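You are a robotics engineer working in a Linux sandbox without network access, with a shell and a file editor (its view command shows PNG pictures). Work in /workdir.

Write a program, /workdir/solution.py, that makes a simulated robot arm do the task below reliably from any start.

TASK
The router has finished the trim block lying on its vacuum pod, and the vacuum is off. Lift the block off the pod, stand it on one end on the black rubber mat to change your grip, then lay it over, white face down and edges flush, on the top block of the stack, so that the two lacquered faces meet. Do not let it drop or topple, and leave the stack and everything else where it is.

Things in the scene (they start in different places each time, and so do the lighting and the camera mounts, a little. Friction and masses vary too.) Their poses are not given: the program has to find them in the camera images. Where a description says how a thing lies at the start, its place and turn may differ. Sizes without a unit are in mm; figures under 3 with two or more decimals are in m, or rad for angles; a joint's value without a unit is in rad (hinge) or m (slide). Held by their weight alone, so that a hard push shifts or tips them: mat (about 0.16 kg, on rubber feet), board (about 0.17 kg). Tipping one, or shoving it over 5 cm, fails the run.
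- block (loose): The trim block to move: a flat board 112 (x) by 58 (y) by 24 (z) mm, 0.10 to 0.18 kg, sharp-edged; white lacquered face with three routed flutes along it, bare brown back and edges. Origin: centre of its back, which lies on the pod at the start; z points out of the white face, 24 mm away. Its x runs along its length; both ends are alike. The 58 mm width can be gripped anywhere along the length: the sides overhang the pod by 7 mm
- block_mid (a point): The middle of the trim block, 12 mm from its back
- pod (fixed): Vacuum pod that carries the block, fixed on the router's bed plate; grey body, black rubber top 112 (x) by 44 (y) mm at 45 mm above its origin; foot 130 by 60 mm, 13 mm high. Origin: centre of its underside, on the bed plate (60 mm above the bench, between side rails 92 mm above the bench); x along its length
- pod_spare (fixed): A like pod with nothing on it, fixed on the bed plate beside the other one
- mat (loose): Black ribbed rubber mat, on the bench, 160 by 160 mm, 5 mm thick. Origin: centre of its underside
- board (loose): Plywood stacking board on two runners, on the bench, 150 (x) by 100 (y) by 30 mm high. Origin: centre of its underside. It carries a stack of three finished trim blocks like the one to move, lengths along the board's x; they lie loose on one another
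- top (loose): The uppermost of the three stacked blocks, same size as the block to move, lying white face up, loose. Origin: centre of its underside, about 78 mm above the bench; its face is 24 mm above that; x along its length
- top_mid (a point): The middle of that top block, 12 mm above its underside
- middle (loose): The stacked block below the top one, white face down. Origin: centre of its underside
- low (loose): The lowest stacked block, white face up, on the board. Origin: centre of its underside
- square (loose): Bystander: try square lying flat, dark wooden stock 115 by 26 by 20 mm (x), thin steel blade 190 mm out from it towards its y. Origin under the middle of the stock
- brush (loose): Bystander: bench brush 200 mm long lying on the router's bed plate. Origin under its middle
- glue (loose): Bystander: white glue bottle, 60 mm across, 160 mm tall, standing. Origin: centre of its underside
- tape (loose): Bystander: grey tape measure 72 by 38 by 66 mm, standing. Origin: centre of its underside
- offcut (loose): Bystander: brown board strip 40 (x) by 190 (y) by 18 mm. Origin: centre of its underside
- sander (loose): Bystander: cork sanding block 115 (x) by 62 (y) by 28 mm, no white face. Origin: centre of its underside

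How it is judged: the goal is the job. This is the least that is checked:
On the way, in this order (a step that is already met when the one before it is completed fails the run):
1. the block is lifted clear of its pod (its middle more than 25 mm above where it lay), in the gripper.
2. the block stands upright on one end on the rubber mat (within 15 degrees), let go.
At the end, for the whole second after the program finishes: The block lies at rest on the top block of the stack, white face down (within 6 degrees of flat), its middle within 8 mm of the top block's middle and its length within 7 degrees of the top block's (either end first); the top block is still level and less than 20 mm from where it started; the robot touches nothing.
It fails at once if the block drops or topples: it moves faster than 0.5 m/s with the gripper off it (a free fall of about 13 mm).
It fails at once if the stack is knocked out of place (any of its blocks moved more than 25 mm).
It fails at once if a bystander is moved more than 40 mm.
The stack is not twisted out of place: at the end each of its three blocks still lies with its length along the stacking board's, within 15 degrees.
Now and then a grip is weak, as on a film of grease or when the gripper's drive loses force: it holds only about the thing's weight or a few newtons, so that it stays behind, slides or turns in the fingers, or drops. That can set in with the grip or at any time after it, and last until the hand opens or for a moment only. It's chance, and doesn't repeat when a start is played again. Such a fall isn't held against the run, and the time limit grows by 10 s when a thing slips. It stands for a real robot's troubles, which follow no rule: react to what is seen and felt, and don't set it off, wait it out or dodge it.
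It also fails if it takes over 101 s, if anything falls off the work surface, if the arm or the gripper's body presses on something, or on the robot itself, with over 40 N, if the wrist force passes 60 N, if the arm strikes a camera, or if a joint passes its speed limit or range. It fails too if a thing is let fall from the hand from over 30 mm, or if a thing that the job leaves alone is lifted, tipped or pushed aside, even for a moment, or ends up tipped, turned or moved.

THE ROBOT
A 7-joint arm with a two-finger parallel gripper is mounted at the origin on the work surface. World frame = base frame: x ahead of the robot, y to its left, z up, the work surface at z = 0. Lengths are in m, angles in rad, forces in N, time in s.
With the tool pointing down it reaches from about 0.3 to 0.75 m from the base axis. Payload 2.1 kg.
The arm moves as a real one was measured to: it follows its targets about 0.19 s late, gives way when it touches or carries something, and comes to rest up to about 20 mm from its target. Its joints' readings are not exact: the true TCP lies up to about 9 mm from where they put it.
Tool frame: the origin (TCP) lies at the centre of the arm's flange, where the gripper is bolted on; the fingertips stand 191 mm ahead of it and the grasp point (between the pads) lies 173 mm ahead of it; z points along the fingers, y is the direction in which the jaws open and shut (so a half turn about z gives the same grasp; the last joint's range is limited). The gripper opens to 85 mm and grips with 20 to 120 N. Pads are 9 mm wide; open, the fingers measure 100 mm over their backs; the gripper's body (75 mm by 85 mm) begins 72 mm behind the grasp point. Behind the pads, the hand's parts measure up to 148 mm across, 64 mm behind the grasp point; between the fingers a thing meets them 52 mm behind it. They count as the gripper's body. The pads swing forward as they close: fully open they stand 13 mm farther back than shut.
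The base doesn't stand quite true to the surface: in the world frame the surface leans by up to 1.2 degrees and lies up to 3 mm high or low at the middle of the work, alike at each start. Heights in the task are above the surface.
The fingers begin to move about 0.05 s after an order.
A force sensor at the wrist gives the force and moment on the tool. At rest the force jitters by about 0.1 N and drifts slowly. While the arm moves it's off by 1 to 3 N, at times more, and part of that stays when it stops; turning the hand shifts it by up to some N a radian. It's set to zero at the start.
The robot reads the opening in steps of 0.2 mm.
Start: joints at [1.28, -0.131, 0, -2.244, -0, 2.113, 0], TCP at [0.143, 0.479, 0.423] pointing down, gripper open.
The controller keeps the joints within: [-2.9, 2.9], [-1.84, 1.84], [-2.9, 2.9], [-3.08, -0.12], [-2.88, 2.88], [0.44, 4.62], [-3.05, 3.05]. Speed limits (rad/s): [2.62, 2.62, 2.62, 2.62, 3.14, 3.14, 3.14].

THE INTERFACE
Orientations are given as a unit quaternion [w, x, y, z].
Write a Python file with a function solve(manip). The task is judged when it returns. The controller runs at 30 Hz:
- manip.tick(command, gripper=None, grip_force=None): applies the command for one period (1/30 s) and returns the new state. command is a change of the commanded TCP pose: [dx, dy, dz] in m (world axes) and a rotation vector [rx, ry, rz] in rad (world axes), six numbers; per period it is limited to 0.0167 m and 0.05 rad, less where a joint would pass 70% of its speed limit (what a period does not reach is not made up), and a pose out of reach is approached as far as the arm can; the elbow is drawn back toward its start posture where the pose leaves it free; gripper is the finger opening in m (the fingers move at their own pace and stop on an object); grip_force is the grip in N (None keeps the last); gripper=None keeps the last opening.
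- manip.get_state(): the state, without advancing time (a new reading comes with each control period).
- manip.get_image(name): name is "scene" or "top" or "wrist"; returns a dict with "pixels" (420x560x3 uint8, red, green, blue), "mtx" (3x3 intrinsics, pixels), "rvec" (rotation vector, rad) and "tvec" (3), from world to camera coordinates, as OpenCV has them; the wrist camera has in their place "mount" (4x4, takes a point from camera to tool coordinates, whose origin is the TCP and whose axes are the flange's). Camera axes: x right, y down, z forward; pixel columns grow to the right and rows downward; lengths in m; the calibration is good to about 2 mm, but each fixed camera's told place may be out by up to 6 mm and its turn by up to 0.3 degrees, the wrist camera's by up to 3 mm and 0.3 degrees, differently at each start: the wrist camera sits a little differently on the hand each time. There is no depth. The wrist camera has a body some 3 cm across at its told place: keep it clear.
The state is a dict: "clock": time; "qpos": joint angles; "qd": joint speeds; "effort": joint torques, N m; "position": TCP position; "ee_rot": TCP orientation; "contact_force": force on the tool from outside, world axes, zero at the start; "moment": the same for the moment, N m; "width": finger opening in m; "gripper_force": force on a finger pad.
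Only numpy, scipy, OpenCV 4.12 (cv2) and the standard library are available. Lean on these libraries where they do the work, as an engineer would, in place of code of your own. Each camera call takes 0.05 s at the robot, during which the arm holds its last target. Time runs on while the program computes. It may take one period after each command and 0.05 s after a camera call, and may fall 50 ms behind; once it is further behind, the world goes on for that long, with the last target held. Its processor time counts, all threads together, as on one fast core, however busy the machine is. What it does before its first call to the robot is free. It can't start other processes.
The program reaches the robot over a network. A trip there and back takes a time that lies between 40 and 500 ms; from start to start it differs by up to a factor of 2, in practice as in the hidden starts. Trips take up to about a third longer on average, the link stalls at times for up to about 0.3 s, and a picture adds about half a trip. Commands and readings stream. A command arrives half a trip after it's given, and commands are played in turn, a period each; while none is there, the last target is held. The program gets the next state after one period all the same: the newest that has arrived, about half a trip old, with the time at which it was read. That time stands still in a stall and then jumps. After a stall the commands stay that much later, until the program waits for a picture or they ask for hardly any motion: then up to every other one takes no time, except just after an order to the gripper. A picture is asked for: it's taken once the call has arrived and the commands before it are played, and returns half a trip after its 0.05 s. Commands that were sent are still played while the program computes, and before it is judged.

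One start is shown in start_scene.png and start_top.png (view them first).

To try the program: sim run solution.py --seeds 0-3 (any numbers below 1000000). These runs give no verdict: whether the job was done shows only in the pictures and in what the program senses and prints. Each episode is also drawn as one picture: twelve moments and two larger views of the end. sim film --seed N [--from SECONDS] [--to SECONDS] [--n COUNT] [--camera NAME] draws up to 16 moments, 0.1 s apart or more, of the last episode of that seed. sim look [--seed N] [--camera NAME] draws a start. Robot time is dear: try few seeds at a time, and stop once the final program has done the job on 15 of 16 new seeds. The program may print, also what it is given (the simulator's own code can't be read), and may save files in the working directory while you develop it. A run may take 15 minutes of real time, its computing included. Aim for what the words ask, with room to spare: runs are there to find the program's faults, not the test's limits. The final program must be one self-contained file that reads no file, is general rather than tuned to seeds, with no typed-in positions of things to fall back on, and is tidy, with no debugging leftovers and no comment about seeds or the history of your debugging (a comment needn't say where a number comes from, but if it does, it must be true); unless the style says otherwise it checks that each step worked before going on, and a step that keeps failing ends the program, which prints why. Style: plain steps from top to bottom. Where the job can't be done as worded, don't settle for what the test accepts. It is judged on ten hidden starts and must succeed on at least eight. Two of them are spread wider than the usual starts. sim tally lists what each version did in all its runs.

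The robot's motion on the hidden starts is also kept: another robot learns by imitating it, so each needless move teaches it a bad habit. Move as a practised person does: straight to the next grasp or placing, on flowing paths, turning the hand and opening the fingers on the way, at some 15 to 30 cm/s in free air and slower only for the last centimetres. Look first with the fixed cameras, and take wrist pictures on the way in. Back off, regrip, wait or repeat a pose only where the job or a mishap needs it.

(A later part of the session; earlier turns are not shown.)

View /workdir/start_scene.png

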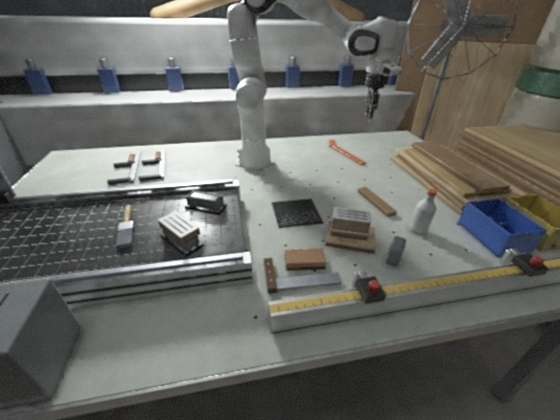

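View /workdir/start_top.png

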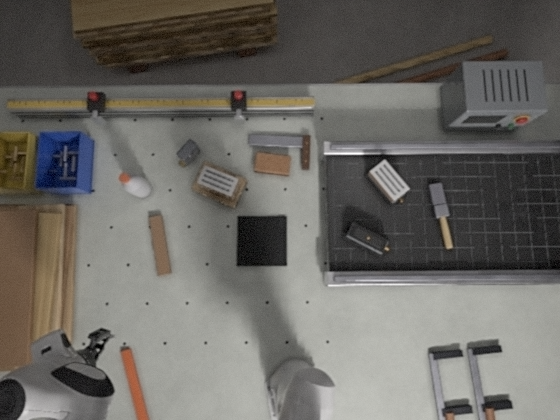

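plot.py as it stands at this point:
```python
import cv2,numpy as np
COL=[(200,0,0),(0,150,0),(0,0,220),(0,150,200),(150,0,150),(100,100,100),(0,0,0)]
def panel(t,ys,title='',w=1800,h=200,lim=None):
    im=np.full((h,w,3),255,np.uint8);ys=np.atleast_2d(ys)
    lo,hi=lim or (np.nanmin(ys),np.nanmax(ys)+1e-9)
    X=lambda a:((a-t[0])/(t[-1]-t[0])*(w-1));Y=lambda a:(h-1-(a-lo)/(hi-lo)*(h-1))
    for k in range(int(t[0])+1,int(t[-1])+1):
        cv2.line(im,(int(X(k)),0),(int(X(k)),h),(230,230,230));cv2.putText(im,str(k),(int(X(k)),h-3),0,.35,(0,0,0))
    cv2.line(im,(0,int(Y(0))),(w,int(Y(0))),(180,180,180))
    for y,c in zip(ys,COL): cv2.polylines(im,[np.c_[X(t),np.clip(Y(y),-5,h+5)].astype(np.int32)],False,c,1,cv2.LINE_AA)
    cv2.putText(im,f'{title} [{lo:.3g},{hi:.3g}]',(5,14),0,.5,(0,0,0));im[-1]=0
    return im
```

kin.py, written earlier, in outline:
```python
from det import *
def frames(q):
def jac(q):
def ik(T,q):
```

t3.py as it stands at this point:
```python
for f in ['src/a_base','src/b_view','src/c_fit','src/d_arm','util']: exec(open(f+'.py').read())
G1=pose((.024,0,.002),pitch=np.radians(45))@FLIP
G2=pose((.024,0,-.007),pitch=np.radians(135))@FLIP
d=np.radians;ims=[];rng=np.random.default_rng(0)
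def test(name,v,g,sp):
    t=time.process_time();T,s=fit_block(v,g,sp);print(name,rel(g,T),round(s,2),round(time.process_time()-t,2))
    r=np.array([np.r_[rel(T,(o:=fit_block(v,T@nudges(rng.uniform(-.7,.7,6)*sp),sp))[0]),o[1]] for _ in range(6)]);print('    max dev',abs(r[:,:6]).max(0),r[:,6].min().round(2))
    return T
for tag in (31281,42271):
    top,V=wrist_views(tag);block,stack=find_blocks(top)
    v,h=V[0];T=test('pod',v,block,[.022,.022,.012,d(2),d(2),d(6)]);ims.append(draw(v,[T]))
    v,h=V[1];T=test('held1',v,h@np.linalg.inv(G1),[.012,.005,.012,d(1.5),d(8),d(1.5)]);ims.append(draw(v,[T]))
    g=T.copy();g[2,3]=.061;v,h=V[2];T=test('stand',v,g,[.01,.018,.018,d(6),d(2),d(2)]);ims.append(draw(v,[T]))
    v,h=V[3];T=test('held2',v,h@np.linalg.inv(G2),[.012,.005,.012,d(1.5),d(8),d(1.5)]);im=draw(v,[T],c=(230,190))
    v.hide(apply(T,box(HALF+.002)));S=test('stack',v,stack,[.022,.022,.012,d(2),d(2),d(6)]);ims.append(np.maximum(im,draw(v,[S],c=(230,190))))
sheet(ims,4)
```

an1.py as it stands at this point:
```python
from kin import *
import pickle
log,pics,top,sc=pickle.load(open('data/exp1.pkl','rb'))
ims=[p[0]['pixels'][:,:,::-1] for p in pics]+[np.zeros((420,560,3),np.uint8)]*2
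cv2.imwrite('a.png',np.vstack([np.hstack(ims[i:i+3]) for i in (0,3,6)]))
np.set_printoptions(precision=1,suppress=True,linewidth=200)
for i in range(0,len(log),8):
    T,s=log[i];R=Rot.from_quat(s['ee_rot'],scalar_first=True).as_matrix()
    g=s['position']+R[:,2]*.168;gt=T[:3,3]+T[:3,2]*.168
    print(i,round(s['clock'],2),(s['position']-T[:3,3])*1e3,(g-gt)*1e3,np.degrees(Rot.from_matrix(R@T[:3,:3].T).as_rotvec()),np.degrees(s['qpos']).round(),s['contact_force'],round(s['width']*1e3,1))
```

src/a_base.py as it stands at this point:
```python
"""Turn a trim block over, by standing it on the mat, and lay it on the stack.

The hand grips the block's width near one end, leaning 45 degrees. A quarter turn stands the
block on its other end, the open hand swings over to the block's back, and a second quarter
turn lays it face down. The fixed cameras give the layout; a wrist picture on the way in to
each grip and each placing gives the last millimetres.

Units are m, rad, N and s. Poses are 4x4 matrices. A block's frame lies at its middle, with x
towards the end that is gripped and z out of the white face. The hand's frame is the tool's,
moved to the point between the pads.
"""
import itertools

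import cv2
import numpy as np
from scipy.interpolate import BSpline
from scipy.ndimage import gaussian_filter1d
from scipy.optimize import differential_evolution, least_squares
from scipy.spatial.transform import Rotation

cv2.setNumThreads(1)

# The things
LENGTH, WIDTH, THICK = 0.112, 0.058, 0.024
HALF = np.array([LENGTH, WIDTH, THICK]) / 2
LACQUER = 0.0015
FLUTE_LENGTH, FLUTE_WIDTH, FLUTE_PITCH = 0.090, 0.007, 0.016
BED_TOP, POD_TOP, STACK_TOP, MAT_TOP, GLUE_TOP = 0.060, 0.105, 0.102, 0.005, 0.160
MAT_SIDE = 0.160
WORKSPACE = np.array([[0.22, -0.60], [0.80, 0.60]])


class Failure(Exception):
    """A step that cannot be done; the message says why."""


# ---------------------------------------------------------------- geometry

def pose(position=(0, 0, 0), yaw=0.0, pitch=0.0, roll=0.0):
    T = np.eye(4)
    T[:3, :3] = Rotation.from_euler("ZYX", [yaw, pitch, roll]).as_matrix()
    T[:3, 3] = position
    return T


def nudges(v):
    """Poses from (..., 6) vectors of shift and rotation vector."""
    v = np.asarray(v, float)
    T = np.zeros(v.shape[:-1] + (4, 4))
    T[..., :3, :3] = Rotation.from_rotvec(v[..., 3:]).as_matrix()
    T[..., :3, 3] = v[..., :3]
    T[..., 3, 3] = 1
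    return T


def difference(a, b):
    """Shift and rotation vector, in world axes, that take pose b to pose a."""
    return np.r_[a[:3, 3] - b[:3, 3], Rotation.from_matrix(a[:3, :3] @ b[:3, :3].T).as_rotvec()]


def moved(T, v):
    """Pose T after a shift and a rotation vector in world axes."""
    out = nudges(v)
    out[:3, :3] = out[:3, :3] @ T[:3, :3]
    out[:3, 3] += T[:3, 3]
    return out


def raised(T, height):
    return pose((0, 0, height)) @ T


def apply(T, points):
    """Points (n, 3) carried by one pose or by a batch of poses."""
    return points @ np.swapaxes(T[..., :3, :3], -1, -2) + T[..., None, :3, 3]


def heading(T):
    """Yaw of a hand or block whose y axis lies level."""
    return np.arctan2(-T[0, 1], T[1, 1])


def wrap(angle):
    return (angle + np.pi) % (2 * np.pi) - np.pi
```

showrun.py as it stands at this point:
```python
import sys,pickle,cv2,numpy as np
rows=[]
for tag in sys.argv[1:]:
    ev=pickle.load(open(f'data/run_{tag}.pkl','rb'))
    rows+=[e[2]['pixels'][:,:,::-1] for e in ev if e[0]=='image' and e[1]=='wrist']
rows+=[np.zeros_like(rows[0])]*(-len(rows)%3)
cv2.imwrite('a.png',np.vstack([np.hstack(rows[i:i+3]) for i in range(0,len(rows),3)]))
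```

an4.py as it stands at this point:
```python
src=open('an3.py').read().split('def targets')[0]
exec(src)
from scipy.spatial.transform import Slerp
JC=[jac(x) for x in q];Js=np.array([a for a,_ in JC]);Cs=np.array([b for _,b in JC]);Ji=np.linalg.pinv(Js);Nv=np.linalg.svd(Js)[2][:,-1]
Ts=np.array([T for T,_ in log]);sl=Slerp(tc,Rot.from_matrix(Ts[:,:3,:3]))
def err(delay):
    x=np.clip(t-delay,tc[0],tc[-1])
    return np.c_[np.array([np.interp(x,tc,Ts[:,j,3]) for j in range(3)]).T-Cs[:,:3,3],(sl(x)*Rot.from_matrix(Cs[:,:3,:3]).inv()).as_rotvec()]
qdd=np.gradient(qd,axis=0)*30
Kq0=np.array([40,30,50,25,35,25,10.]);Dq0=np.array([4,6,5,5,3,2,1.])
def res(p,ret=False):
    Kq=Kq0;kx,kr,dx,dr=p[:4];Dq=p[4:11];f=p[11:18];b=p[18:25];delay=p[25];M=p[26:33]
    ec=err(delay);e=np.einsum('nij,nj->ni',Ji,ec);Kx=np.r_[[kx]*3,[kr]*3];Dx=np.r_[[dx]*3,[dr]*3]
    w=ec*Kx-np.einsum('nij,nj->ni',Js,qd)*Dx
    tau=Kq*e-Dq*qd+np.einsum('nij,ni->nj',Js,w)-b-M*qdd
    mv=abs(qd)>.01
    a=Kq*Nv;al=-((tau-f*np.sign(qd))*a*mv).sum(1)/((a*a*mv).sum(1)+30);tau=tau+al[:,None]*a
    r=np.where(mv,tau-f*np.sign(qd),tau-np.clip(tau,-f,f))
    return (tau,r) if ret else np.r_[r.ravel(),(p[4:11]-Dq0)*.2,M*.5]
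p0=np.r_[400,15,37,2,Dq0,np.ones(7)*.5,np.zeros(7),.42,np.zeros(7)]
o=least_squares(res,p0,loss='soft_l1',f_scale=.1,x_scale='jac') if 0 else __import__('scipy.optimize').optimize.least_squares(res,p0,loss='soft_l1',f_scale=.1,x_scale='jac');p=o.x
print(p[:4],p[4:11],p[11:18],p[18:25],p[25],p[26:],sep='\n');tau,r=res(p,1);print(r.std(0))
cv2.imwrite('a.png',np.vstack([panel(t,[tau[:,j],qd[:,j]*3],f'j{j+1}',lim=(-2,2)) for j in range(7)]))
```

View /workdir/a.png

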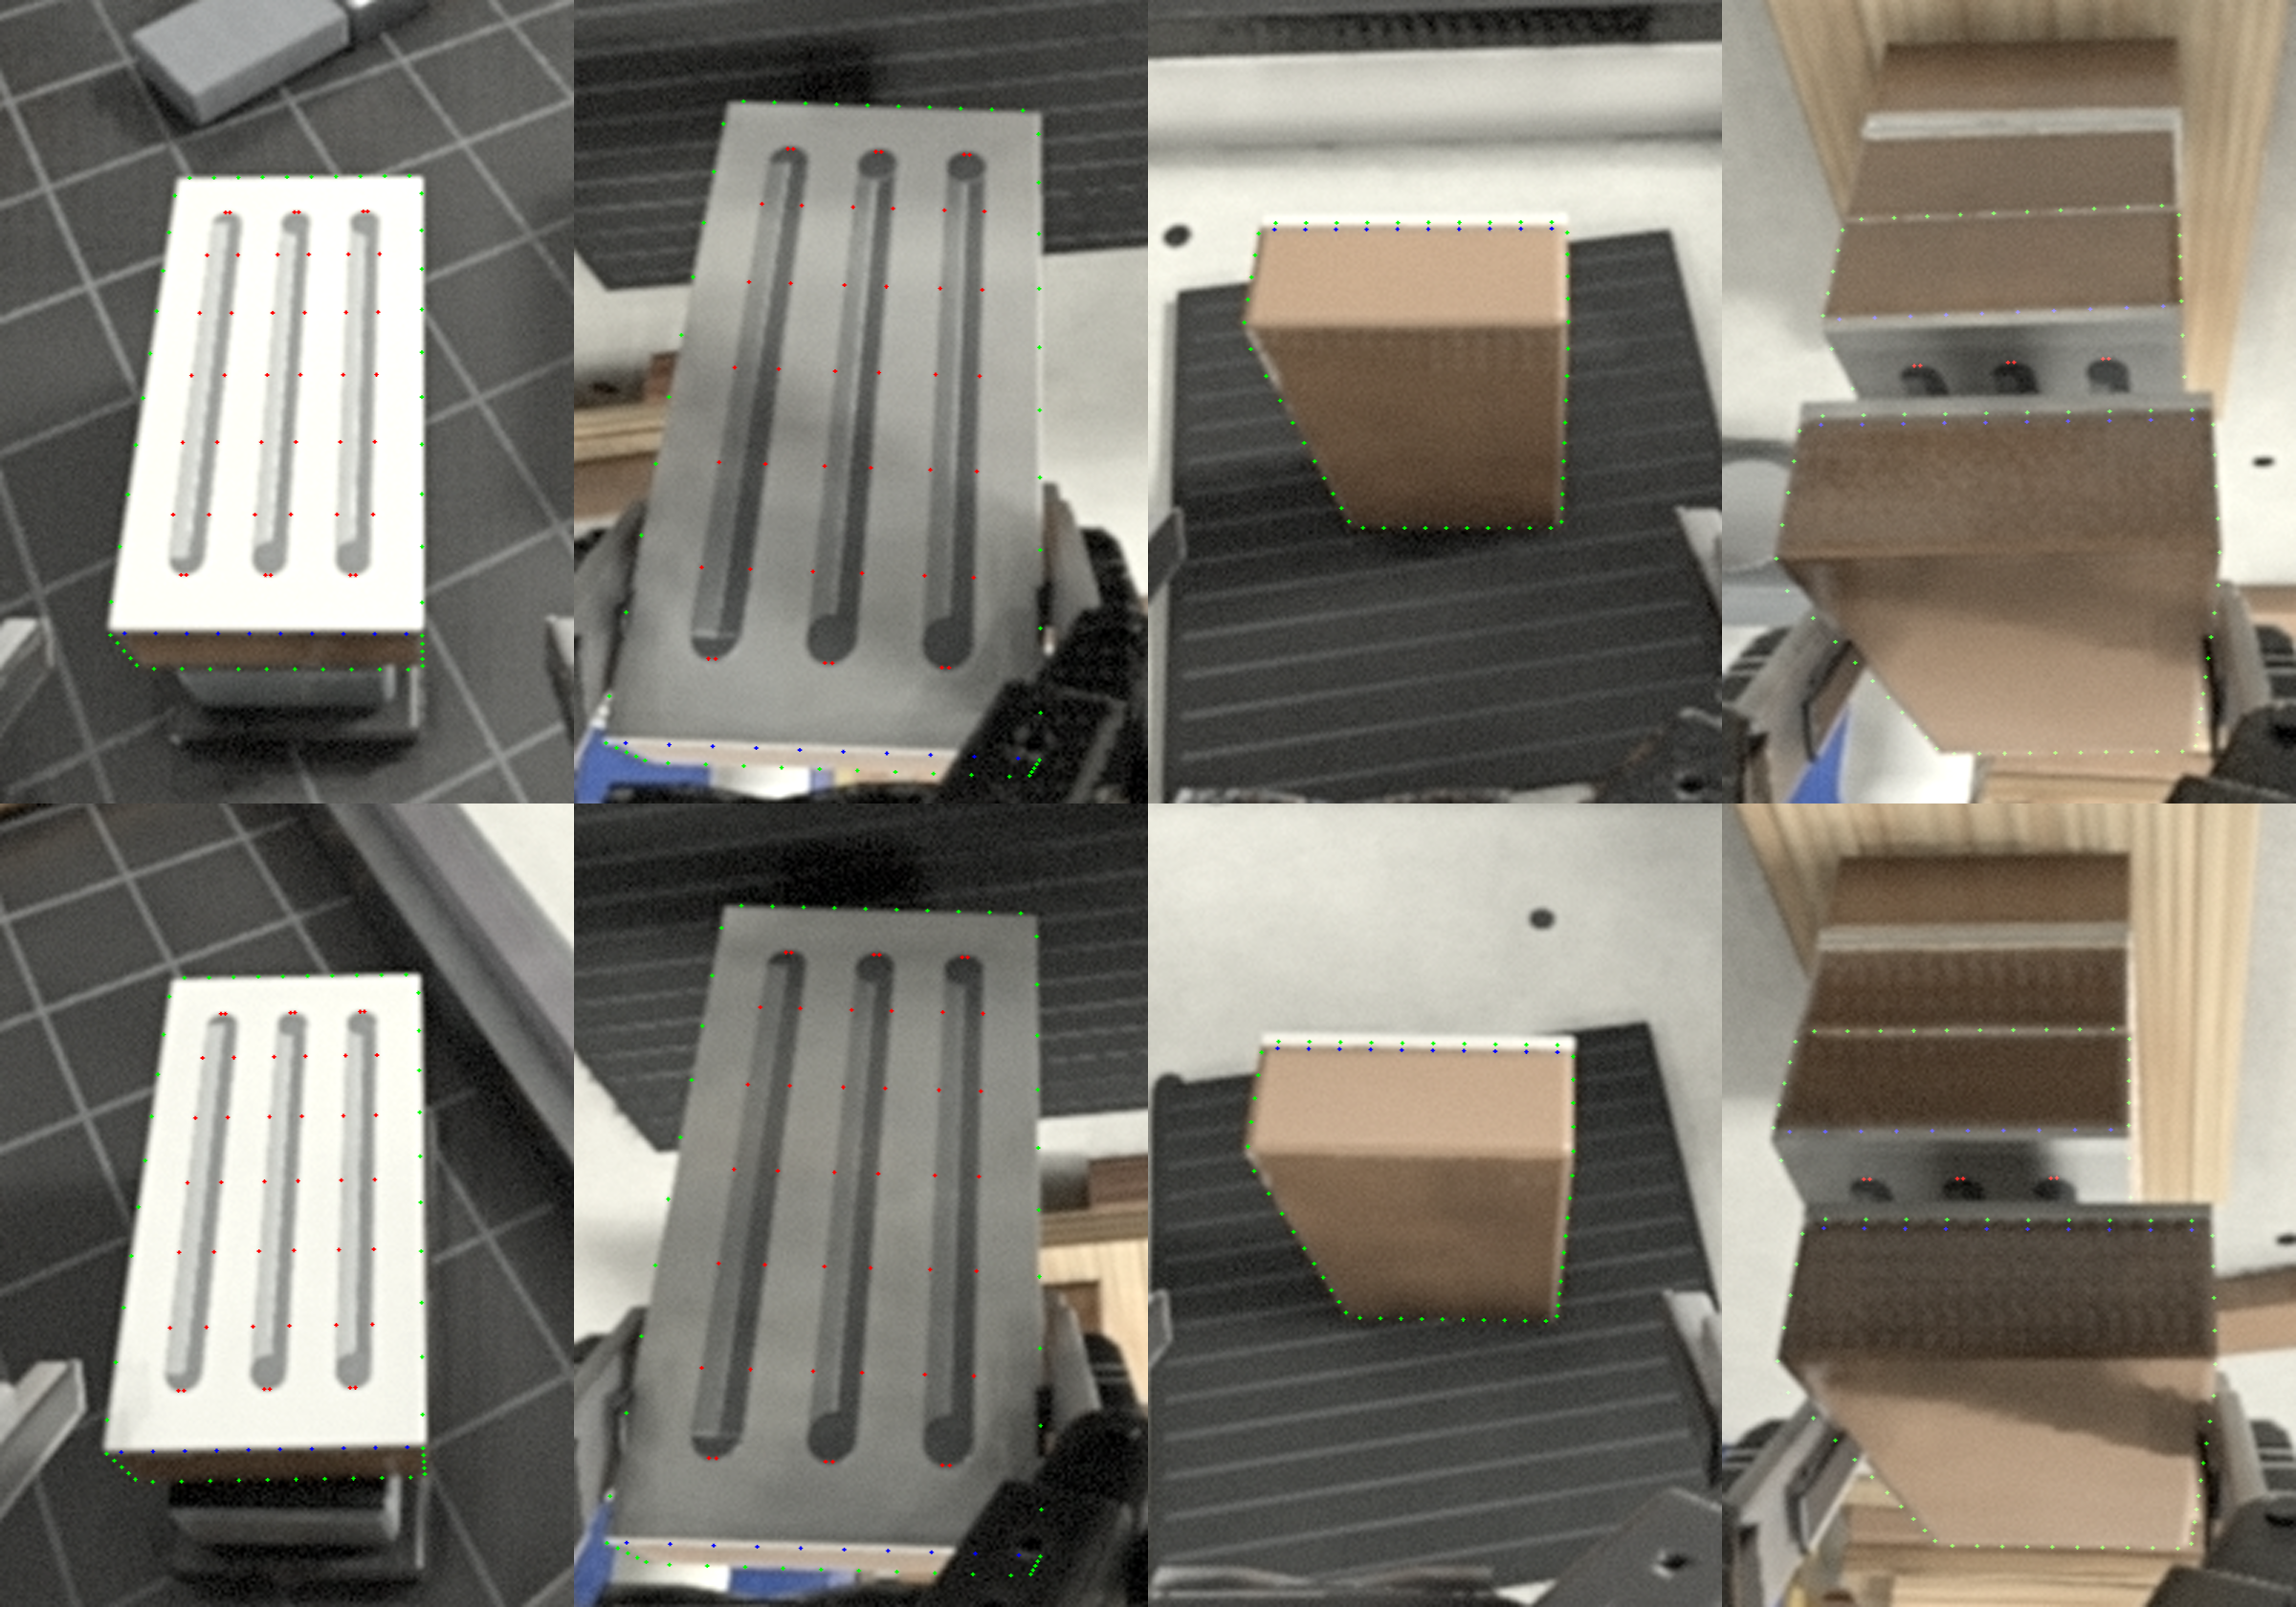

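```bash
cd /workdir; sed -i 's/^LACQUER = 0.0015/LACQUER = 0.003/' src/a_base.py; python3 t3.py | grep -v max; cat > t4.py <<'E'
for f in ['src/a_base','src/b_view','src/c_fit','src/d_arm','util']: exec(open(f+'.py').read())
log,pics,top,sc=pickle.load(open('data/exp1.pkl','rb'))
def holes(v):
    g=cv2.GaussianBlur(v.light,(0,0),.8);bg=cv2.medianBlur(v.rgb.mean(2).astype(np.uint8),31).astype(np.float32)
    d=np.log(bg+10)-g;n,lab,st,c=cv2.connectedComponentsWithStats(((d>.3)&(bg>110)).astype(np.uint8));o=[]
    for i in range(1,n):
        x,y,w,h,a=st[i]
        if 4<=a<250 and w<22 and h<22 and a>.55*w*h and x>5 and y>5 and x+w<555 and y+h<415:
            ring=d[y-4:y+h+4,x-4:x+w+4].copy();ring[2:-2,2:-2]=0
            if abs(ring).max()<.14:o.append(c[i])
    return np.array(o)
def back(v,p,z):
    r=np.c_[p,np.ones(len(p))]@np.linalg.inv(v.matrix[:,:3]).T;return v.eye+r*((z-v.eye[2])/r[:,2])[:,None]
v=View(top);P=back(v,holes(v),0);print(P[(abs(P[:,0]-.5)<.3)&(abs(P[:,1]-.2)<.4)][:,:2].T)
d=np.radians
block,stack=find_blocks(v)
for k,(im,s,_) in enumerate(pics):
    T=pose(s['position']);T[:3,:3]=Rotation.from_quat(s['ee_rot'],scalar_first=True).as_matrix();w=View(im,T)
    g=block if k in(0,1,3) else stack
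    B,q=fit_block(w,g,[.022,.022,.015,d(2),d(2),d(6)]);print(k,rel(g,B),round(q,2),'dist',np.linalg.norm(w.eye-B[:3,3]).round(3))
    if k in (2,4,5):
        h=holes(w);print(h.T.round(),back(w,h,0)[:,:2].T,sep='\n')
E
python3 t4.py
```

```text
pod [-1.9 -5.3  9.1  0.2  1.  -0.6] 0.79 0.13
held1 [ 3.1  1.8  8.3 -0.5  1.  -1.9] 0.6 0.13
stand [  8.2 -19.9  -3.5  -0.4  -0.8   2.7] 0.75 0.14
held2 [ 6.4  0.5  2.6  1.   0.1 -0.9] 0.49 0.13
stack [-0.5  1.4  3.2 -0.7  1.7  2.1] 0.54 0.14
pod [ 7.2 -6.5  8.3  0.2  1.   0.2] 0.84 0.13
held1 [ 1.1  0.7  9.2 -0.6  1.  -1.5] 0.65 0.14
stand [ 10.8 -10.6 -14.6   0.4  -0.3   1.3] 0.74 0.14
held2 [ 4.9  0.1  3.9 -0.5  1.  -0.6] 0.55 0.13
stack [-1.4 -6.4  5.2 -0.5 -0.6 -0.5] 0.71 0.13
[[ 0.724  0.726  0.725  0.724  0.606  0.486  0.485  0.486  0.366  0.367  0.366  0.365  0.364  0.363  0.244  0.246  0.246  0.246  0.245]
 [ 0.085  0.584  0.46   0.334  0.401  0.212  0.086  0.587  0.528  0.402  0.278  0.152  0.027 -0.098 -0.038  0.589  0.464  0.338  0.213]]
0 [-3.7 -4.1  8.2  0.4  0.7 -0.6] 0.78 dist 0.249
1 [-3.8 -3.7  6.7  0.3  1.1 -0.7] 0.78 dist 0.219
2 [ 1.7  5.6 -0.7 -0.   0.6  2.2] 0.57 dist 0.402
[[418. 524.  25. 381. 465. 276. 530. 361. 430. 278. 486.]
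 [ 47. 100. 115. 148. 176. 181. 200. 205. 222. 226. 238.]]
[[0.362 0.241 0.725 0.361 0.241 0.481 0.122 0.36  0.241 0.48  0.122]
 [0.018 0.077 0.084 0.143 0.2   0.204 0.261 0.265 0.322 0.326 0.382]]
3 [ 5.9 -4.8  9.8  0.4  0.3 -0.5] 0.54 dist 0.414
4 [-1.6  2.9  1.7 -0.4  0.1  2. ] 0.56 dist 0.229
[[354.  83. 423. 305. 197. 470. 367. 502. 414.]
 [ 96. 139. 162. 175. 190. 202. 214. 233. 240.]]
[[0.485 0.725 0.365 0.484 0.604 0.246 0.365 0.128 0.246]
 [0.205 0.334 0.268 0.329 0.396 0.325 0.391 0.386 0.448]]
5 [-1.5  3.3  1.9 -0.3  0.5  2.2] 0.64 dist 0.204
[[533. 356.  65. 427. 303. 474. 368.]
 [ 92. 116. 160. 178. 192. 216. 227.]]
[[0.365 0.485 0.725 0.365 0.484 0.246 0.365]
 [0.143 0.205 0.334 0.267 0.329 0.324 0.39 ]]
6 [-1.9  3.5  1.5 -0.4  0.5  2.1] 0.63 dist 0.204
```

```bash
cd /workdir; cat > track.py <<'E'
for f in ['src/a_base','src/b_view','src/c_fit','src/d_arm','util']: exec(open(f+'.py').read())
from plot import *
ev=pickle.load(open(f'data/run_{sys.argv[1]}.pkl','rb'));tk=[e for e in ev if e[0]=='tick']
t=np.array([e[4]['clock'] for e in tk]);way=np.array([e[5] for e in tk]);trim=np.array([e[6] for e in tk])
def hand(s):
    T=pose(s['position']);T[:3,:3]=Rotation.from_quat(s['ee_rot'],scalar_first=True).as_matrix();return T@HAND_IN_TOOL
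Hs=[hand(e[4]) for e in tk];Rf=[hand_pose(w) for w in way]
P=np.array([h[:3,3] for h in Hs])
d=min(range(6,28),key=lambda d:np.abs(P[d:]-way[:-d,:3]).mean());print('delay',d)
E=np.array([difference(Hs[i],Rf[max(i-d,0)]) for i in range(len(t))])
sp=np.r_[0,np.linalg.norm(np.diff(way[:,:3],axis=0),axis=1)*30]
F=np.array([e[4]['contact_force'] for e in tk]);M=np.array([e[4]['moment'] for e in tk])
cv2.imwrite('b.png',np.vstack([panel(t,[way[:,2],P[:,2],sp],'z ref, z, speed'),panel(t,E[:,:3].T*1e3,'err mm',lim=(-10,10),h=300),panel(t,np.degrees(E[:,3:]).T,'err deg',lim=(-4,4)),panel(t,trim[:,:3].T*1e3,'trim',lim=(-20,20)),panel(t,F.T,'F'),panel(t,M.T,'M',h=150),panel(t,[[e[4]['width']*1e3 for e in tk],[e[4]['gripper_force'] for e in tk]],'width, grip')]))
E
python3 track.py 31281
```

View /workdir/b.png

```text
delay 19
```

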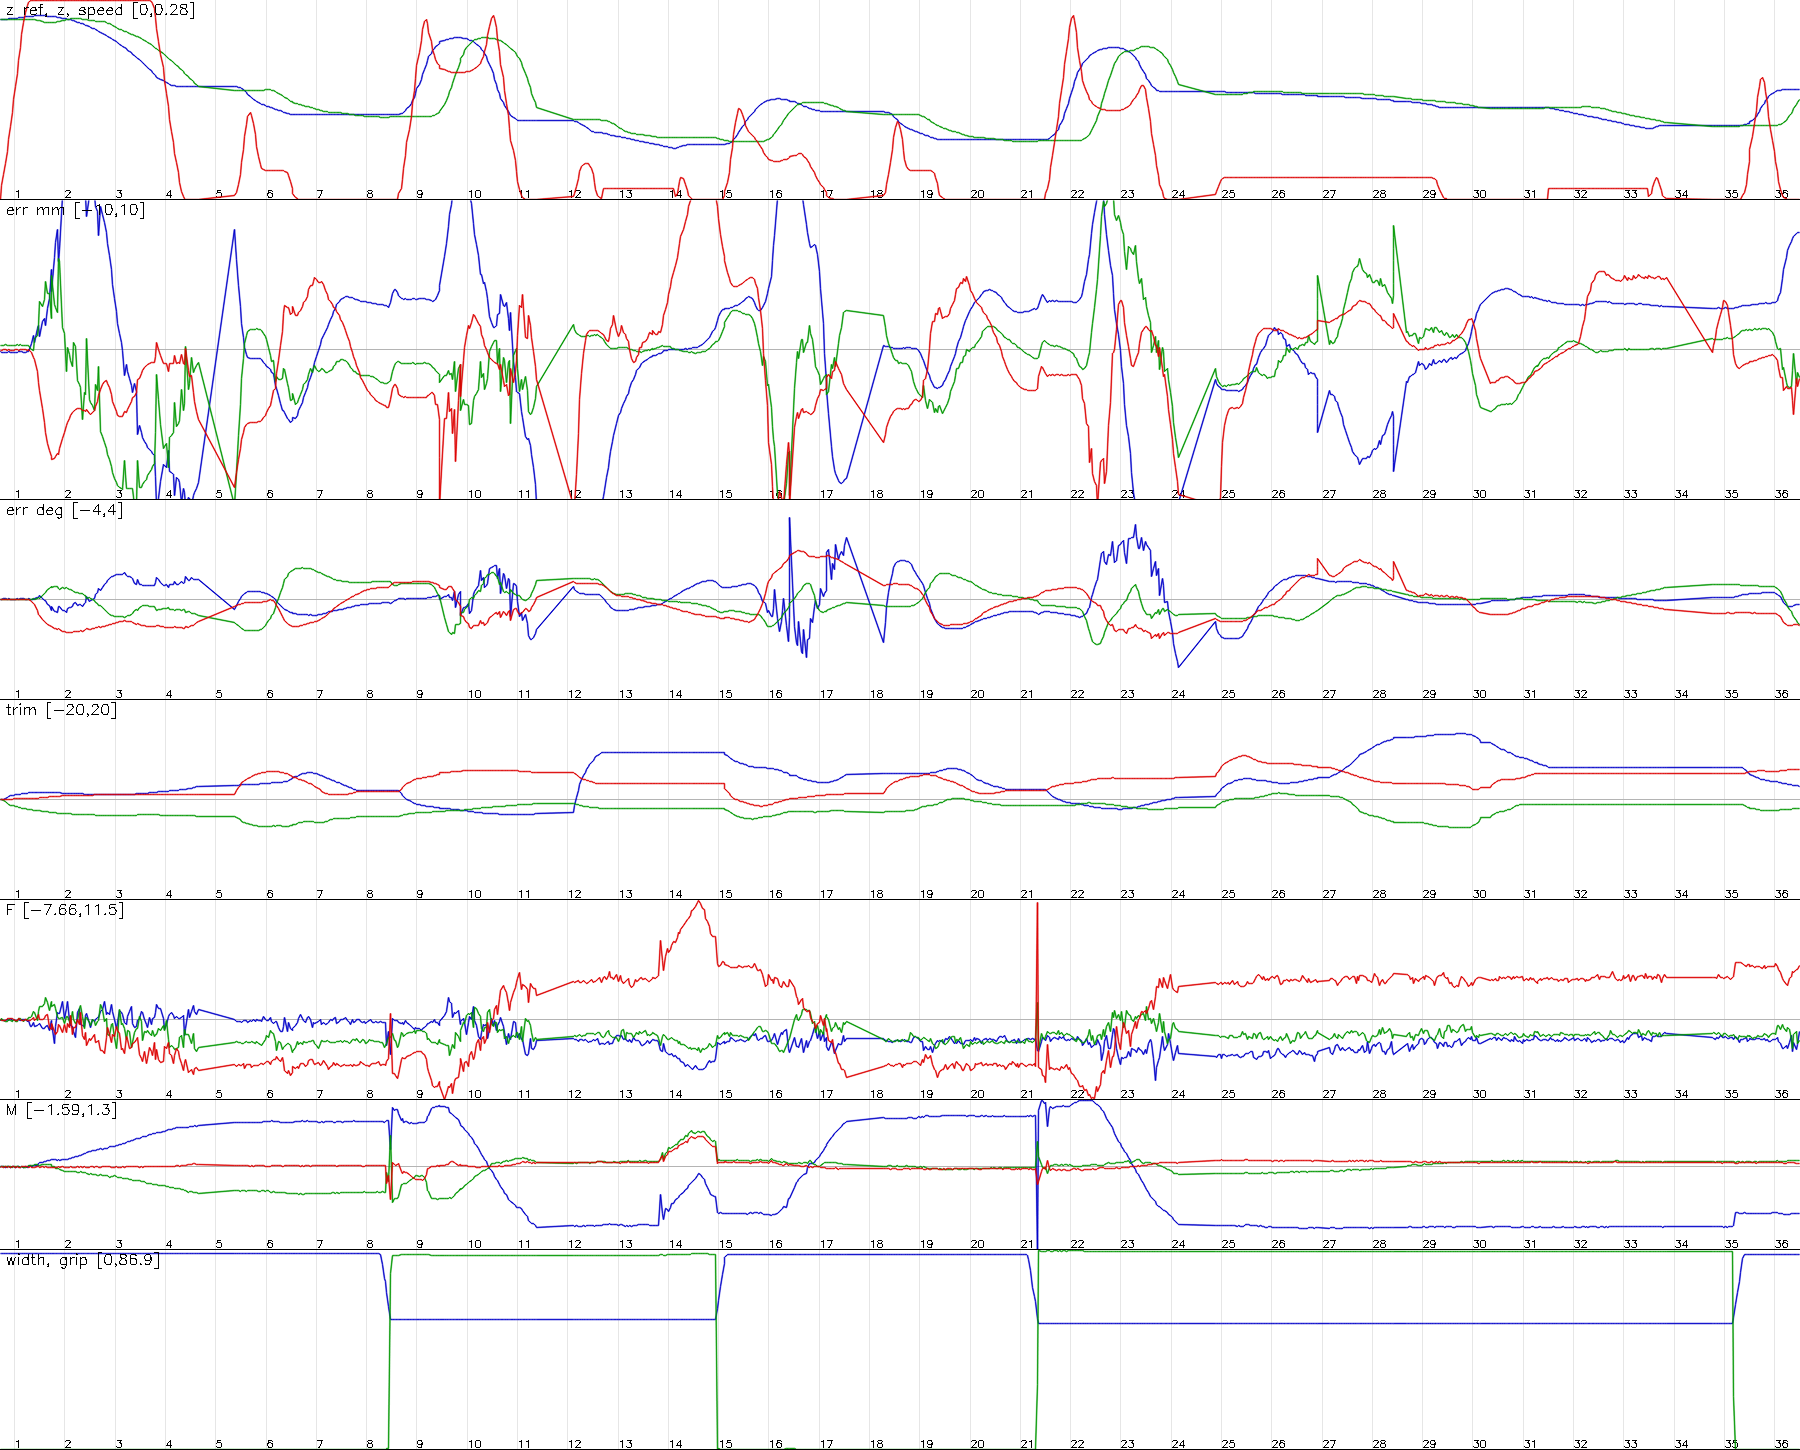

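```bash
cd /workdir; cat > fitarm.py <<'E'
for f in ['src/a_base','src/b_view','src/c_fit','src/d_arm','util']: exec(open(f+'.py').read())
from kin import jac,Q0
from plot import *
WT=np.array([0,1,1,1,1,1,0])
def prep(t,q,Ts,brk,cut,mask):
    n=len(t);tc=np.zeros(n)
    for a,b in zip(brk[:-1],brk[1:]):
        k=np.arange(b-a)/30;tc[a:b]=np.percentile(t[a:b]-k,70)+k
    g=np.arange(tc[0]-.7,min(tc[-1],cut),1/30);x=Q0.copy();X=[]
    for u in g:
        T=Ts[max(np.searchsorted(tc,u+1e-3)-1,0)]
        for it in range(2):
            J,C=jac(x);Ji=np.linalg.pinv(J);x=x+Ji@difference(T,C)+(it==0)*.0167*(np.eye(7)-Ji@J)@(WT*(Q0-x))
        X.append(x)
    Q=np.array([np.interp(g,t,q[:,j]) for j in range(7)]).T
    JC=[jac(a) for a in Q];J=np.array([a for a,_ in JC]);Jh=J.copy()
    for i,(a,C) in enumerate(JC): Jh[i,:3]+=np.cross(a[3:].T,C[:3,2]*.168).T
    sp=np.linalg.norm(np.gradient(Q,axis=0),axis=1)*30
    w=(abs(g[:,None]-t).min(1)<.04)/(1+sp/.4);free=np.ones(len(g))
    for a,b in mask: w[(g>a)&(g<b)]=0
    return dict(g=g,X=np.array(X),Q=Q,J=J,Jh=Jh,w=w)
D=[]
log,pics,_,_=pickle.load(open('data/exp1.pkl','rb'))
D.append(prep(np.array([s['clock'] for _,s in log]),np.array([s['qpos'] for _,s in log]),[T for T,_ in log],[0]+[p[2] for p in pics],99,[(16.5,17.6)]))
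for tag in (31281,42271):
    ev=pickle.load(open(f'data/run_{tag}.pkl','rb'));s=ev[0][1];T=pose(s['position']);T[:3,:3]=Rotation.from_quat(s['ee_rot'],scalar_first=True).as_matrix()
    Ts=[];S=[];brk=[]
    for e in ev:
        if e[0]=='image':brk.append(len(S))
        if e[0]=='tick':T=moved(T,e[1]);Ts.append(T);S.append(e[4])
    t=np.array([s['clock'] for s in S]);gf=np.array([s['gripper_force'] for s in S])>10
    ch=t[1:][np.diff(gf*1)!=0];print(ch)
    D.append(prep(t,np.array([s['qpos'] for s in S]),Ts,brk,ch[3]-2.5,[(ch[1]-1.5,ch[1]+1.2)]))
def simulate(P,d,k):
    Kq,Kx,Dq,Dx,f,b=P[:,:7],P[:,[7,7,7,8,8,8]],P[:,9:16],P[:,[16,16,16,17,17,17]],P[:,18:25],P[:,25:32]
    pay=P[:,32];delay=P[:,33+k];N=len(P);q=np.tile(d['Q'][0],(N,1));dq=np.zeros((N,7));out=[];I=np.eye(7)
    for i,u in enumerate(d['g']):
        a=np.clip(i-delay*30,0,len(d['g'])-1.001);i0=a.astype(int);fr=(a-i0)[:,None];qd=d['X'][i0]*(1-fr)+d['X'][i0+1]*fr
        J=d['J'][i];K=Kq[:,:,None]*I+(J.T*Kx[:,None])@J;A=K+30*(Dq[:,:,None]*I+(J.T*Dx[:,None])@J)
        r=np.einsum('nij,nj->ni',K,qd-q)-b-pay[:,None]*J[2]
        for it in range(5):
            for j in range(7):
                z=r[:,j]-(A[:,j]*dq).sum(1)+A[:,j,j]*dq[:,j];dq[:,j]=(z-np.clip(z,-f[:,j],f[:,j]))/A[:,j,j]
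        q=q+dq;out.append(q)
    e=np.array(out)-d['Q'][:,None]
    return np.einsum('tij,tnj->tni',d['Jh'],e)*LEVER*1e3
p0=np.r_[40,30,50,25,35,25,10,400,15,4,6,5,5,3,2,1,37,2,np.ones(7)*.6,np.zeros(7),0,.46,.46,.36]
sc=np.r_[p0[:7]*.15,200,8,p0[9:16]*.5,30,2,np.ones(7)*.5,np.ones(7)*.3,1,.1,.1,.1]
def R(V):
    P=p0+V*sc
    return np.hstack([(simulate(P,d,k)*d['w'][:,None,None]).swapaxes(0,1).reshape(len(P),-1) for k,d in enumerate(D)]+[V*4])
def Jf(v): r=R(np.vstack([v,v+np.eye(len(v))*.02]));return ((r[1:]-r[0])/.02).T
o=least_squares(lambda v:R(v[None])[0],np.zeros(len(p0)),Jf,loss='soft_l1',max_nfev=20);p=p0+o.x*sc;np.save('armp.npy',p)
print(p[:9],p[9:18],p[18:25],p[25:33],p[33:],sep='\n')
ims=[]
for k,d in enumerate(D):
    e=simulate(p[None],d,k)[:,0]*(d['w']>0)[:,None];print(np.sqrt((e**2*d['w'][:,None]).sum(0)/d['w'].sum()));ims.append(panel(d['g'],e[:,:3].T,lim=(-10,10),h=300))
cv2.imwrite('b.png',np.vstack(ims))
E
time python3 fitarm.py
```

```text
[ 8.483 14.975 21.342 35.225]
[ 7.608 13.983 19.417 29.467]
[ 38.907  50.194  33.373  17.277  36.296  24.828   9.832 342.406   9.81 ]
[ 2.251  7.73   4.866  1.964 -0.719 -0.304  0.156  1.704  1.332]
[0.904 1.169 0.391 0.91  0.86  0.682 0.454]
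[-0.182  0.    -0.133 -0.057  0.037 -0.262  0.002  2.291]
[0.559 0.57  0.459]
[0.627 1.107 1.462 0.729 0.359 0.42 ]
[1.678 1.669 1.641 0.548 0.413 0.478]
[1.25  1.912 2.907 0.943 0.57  0.424]

real	0m45.778s
user	0m55.980s
sys	0m0.120s
```

```bash
cd /workdir; cat > fake.py <<'E'
from kin import jac,Q0
PA=np.load('armp.npy');WT=np.array([0,1,1,1,1,1,0])
class Fake:
    def __init__(s,rng):
        p=PA;s.Kq=p[:7]*rng.uniform(.85,1.15,7);s.Kx=p[[7,7,7,8,8,8]];s.Dq=np.maximum(p[9:16],0)+s.Kq*.03;s.Dx=p[[16,16,16,17,17,17]]+s.Kx*.03
        s.f=p[18:25]*rng.uniform(.75,1.25,7);s.b=p[25:32];s.pay=rng.uniform(1,3);s.trip=rng.uniform(.2,.42);s.q=Q0.copy();s.x=Q0.copy();s.T=jac(Q0)[1];s.dq=np.zeros(7)
        s.n=round((s.trip+.1)*30);s.buf=[s.T]*s.n;s.t=0;s.C=s.T;s.qs=[]
    def get_state(s): return dict(clock=s.t,qpos=s.q,qd=s.dq*30,position=s.C[:3,3],ee_rot=Rotation.from_matrix(s.C[:3,:3]).as_quat(scalar_first=True))
    def tick(s,c,g=None,f=None):
        s.T=moved(s.T,c);s.buf.append(s.T);T=s.buf.pop(0);s.t+=1/30
        J,C=jac(s.x);Ji=np.linalg.pinv(J);s.x=s.x+Ji@difference(T,C)+.0167*(np.eye(7)-Ji@J)@(WT*(Q0-s.x))
        K=np.diag(s.Kq)+(J.T*s.Kx)@J;A=K+30*(np.diag(s.Dq)+(J.T*s.Dx)@J);r=K@(s.x-s.q)-s.b-s.pay*J[2];dq=s.dq
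        for it in range(4):
            for j in range(7):
                z=r[j]-A[j]@dq+A[j,j]*dq[j];dq[j]=(z-min(max(z,-s.f[j]),s.f[j]))/A[j,j]
        s.q=s.q+dq;s.C=jac(s.q)[1];s.qs.append(s.q);return s.get_state()
    def pause(s,arm):
        for _ in range(round((.2+1.5*s.trip)*30)): arm.state=s.tick(np.zeros(6))
        arm.past=arm.past[-1:]
E
cat > tune.py <<'E'
for f in ['src/a_base','src/b_view','src/c_fit','src/d_arm','util','fake']: exec(open(f+'.py').read())
from multiprocessing import Pool
class Arm2(Arm):
    def tick(self, way, opening=None, force=None, trim=True):
        c=self.cfg
        J,_=jac(self.state['qpos']);Ji=np.linalg.pinv(J)
        dx=difference(hand_pose(way)@TOOL_IN_HAND,hand_pose(self.way)@TOOL_IN_HAND)
        e=self.err.copy();e[:3]-=np.cross(e[3:],hand_pose(way)[:3,2]*.168)
        dq=Ji@(dx+c['ke']*e/30)+c['ns']*.0167*(np.eye(7)-Ji@J)@(WT*(Q0-self.state['qpos']))
        self.s=self.s+np.clip(np.clip(self.s+dq/c['dl'],-1,1)-self.s,-.4,.4)
        K=np.diag(PA[:7])+(J.T*PA[[7,7,7,8,8,8]])@J
        ff=c['ff']*J@np.linalg.solve(K,PA[18:25]*self.s)
        self.way, clock = way, self.state["clock"]
        command = difference(moved(moved(hand_pose(way), self.trim) @ TOOL_IN_HAND,ff), self.sent)
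        self.sent = moved(self.sent, command)
        self.state = self.manip.tick(command, opening, force)
        self.past = self.past[-self.delay() - 3:] + [(hand_pose(way), self.trim)]
        earlier, (meant, trimmed), later = (self.past[min(i, len(self.past) - 1)] for i in (0, 3, 6))
        speed = np.linalg.norm(difference(later[0], earlier[0]) * LEVER) / (6 * PERIOD)
        g=1/(1 + (speed / c['v0']) ** 2);e=difference(meant, self.hand());self.err=e*g
        self.trim = self.trim + c['a'] * PERIOD *g * (trimmed+e - self.trim)
def trial(a):
    c,seed=a;rng=np.random.default_rng(seed);m=Fake(rng);arm=Arm2(m);arm.cfg=c;arm.s=np.zeros(7);arm.err=np.zeros(6);arm.trips=[m.trip];U=rng.uniform;d=np.radians;out=[]
    jit=lambda s:np.r_[rng.normal(0,s,3),rng.normal(0,d(1.3),1),0,0]
    def rec():
        arm.wait(arm.delay()/30);a=difference(arm.hand(),hand_pose(arm.way));arm.wait(.5);b=difference(arm.hand(),hand_pose(arm.way));return [np.linalg.norm(a[:3])*1e3,np.linalg.norm(b[:3])*1e3]
    w=np.r_[U(.4,.58),U(-.3,-.17),.125,d(U(45,75)),d(45),0];mid=(arm.way+w)/2;mid[2]=.28
    arm.move([mid]+([backed_off(w,.13)] if c['lead'] else [])+[backed_off(w,.055)]);arm.wait(.2);m.pause(arm);w=w+jit(.005)
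    arm.move([backed_off(w,.03),w],speed=.07,end_speed=.04,end_zone=.02);out+=rec()
    w2=np.r_[U(.45,.6),U(0,.1),.09,d(U(80,100)),d(-45),0];arm.move([lifted(w,.11),lifted(w2,.14),lifted(w2,.0)]);arm.wait(.5)
    w3=w2+(0,.01,0,0,d(90),0);arm.move([backed_off(w2,.05),lifted((w2+w3)/2,.09)]+([backed_off(w3,.10)] if c['lead'] else [])+[backed_off(w3,.055)]);arm.wait(.2);m.pause(arm);w3=w3+jit(.007)
    arm.move([backed_off(w3,.03),w3],speed=.07,end_speed=.04,end_zone=.02);out+=rec()
    w4=np.r_[U(.45,.58),U(.2,.38),.125,d(U(70,130)),d(-45),0]
    arm.move([lifted(w3,.13),lifted(w4,.15 if c['lead'] else .1),lifted(w4,.06)]);arm.wait(.2);m.pause(arm);w4=w4+jit(.005)
    arm.move([lifted(w4,.035),lifted(w4,.008)],speed=.07,end_speed=.025,end_zone=.02)
    for i in range(16): arm.tick(lifted(arm.way,-.0005))
    for i in range(arm.delay()): arm.tick(lifted(arm.way,-.0005))
    e=difference(arm.hand(),hand_pose(w4));out+=[np.linalg.norm(e[:2])*1e3,np.degrees(np.linalg.norm(e[3:]))]
    return out
B=dict(ff=0,ns=0,dl=.003,ke=0,a=4,v0=.04,lead=0)
if __name__=='__main__':
  with Pool(4) as P:
    for ch in eval(sys.argv[1]):
        r=np.array(P.map(trial,[({**B,**ch},s) for s in range(24)]));print(ch,'\n  mean',r.mean(0).round(1),'max',r.max(0).round(1),flush=True)
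E
export OMP_NUM_THREADS=1 OPENBLAS_NUM_THREADS=1; time python3 tune.py "[{},dict(lead=1),dict(ff=1),dict(ff=1,ns=1),dict(ff=1,ns=1,lead=1),dict(ff=.8,ns=1,ke=1),dict(ff=.8,ns=1,ke=1,lead=1),dict(ff=.8,ns=1,v0=.08,a=2.5)]"
```

```text
{} 
  mean [6.2 3.4 5.5 3.1 1.4 0.3] max [9.5 5.5 8.2 5.9 4.7 1.1]
{'lead': 1} 
  mean [6.5 3.3 5.4 3.  1.  0.2] max [9.4 5.2 7.9 6.3 3.3 0.4]
{'ff': 1} 
  mean [3.8 1.5 1.5 1.  2.  0.2] max [7.2 3.5 2.5 2.3 5.  0.5]
{'ff': 1, 'ns': 1} 
  mean [2.7 2.1 2.5 1.6 2.  0.2] max [4.9 3.6 4.1 3.2 4.3 0.8]
{'ff': 1, 'ns': 1, 'lead': 1} 
  mean [6.  3.6 5.2 2.9 1.6 0.2] max [8.5 6.2 8.4 4.7 5.8 0.7]
{'ff': 0.8, 'ns': 1, 'ke': 1} 
  mean [3.  1.4 2.6 1.3 1.1 0.1] max [4.3 2.5 4.  2.2 3.2 0.3]
{'ff': 0.8, 'ns': 1, 'ke': 1, 'lead': 1} 
  mean [5.6 2.5 5.3 2.2 1.1 0.1] max [8.3 4.  7.6 3.1 3.1 0.3]
{'ff': 0.8, 'ns': 1, 'v0': 0.08, 'a': 2.5} 
  mean [3.4 2.3 3.  2.  1.2 0.2] max [5.  3.8 4.4 3.5 3.9 1. ]

real	1m12.211s
user	4m18.057s
sys	0m0.152s
```

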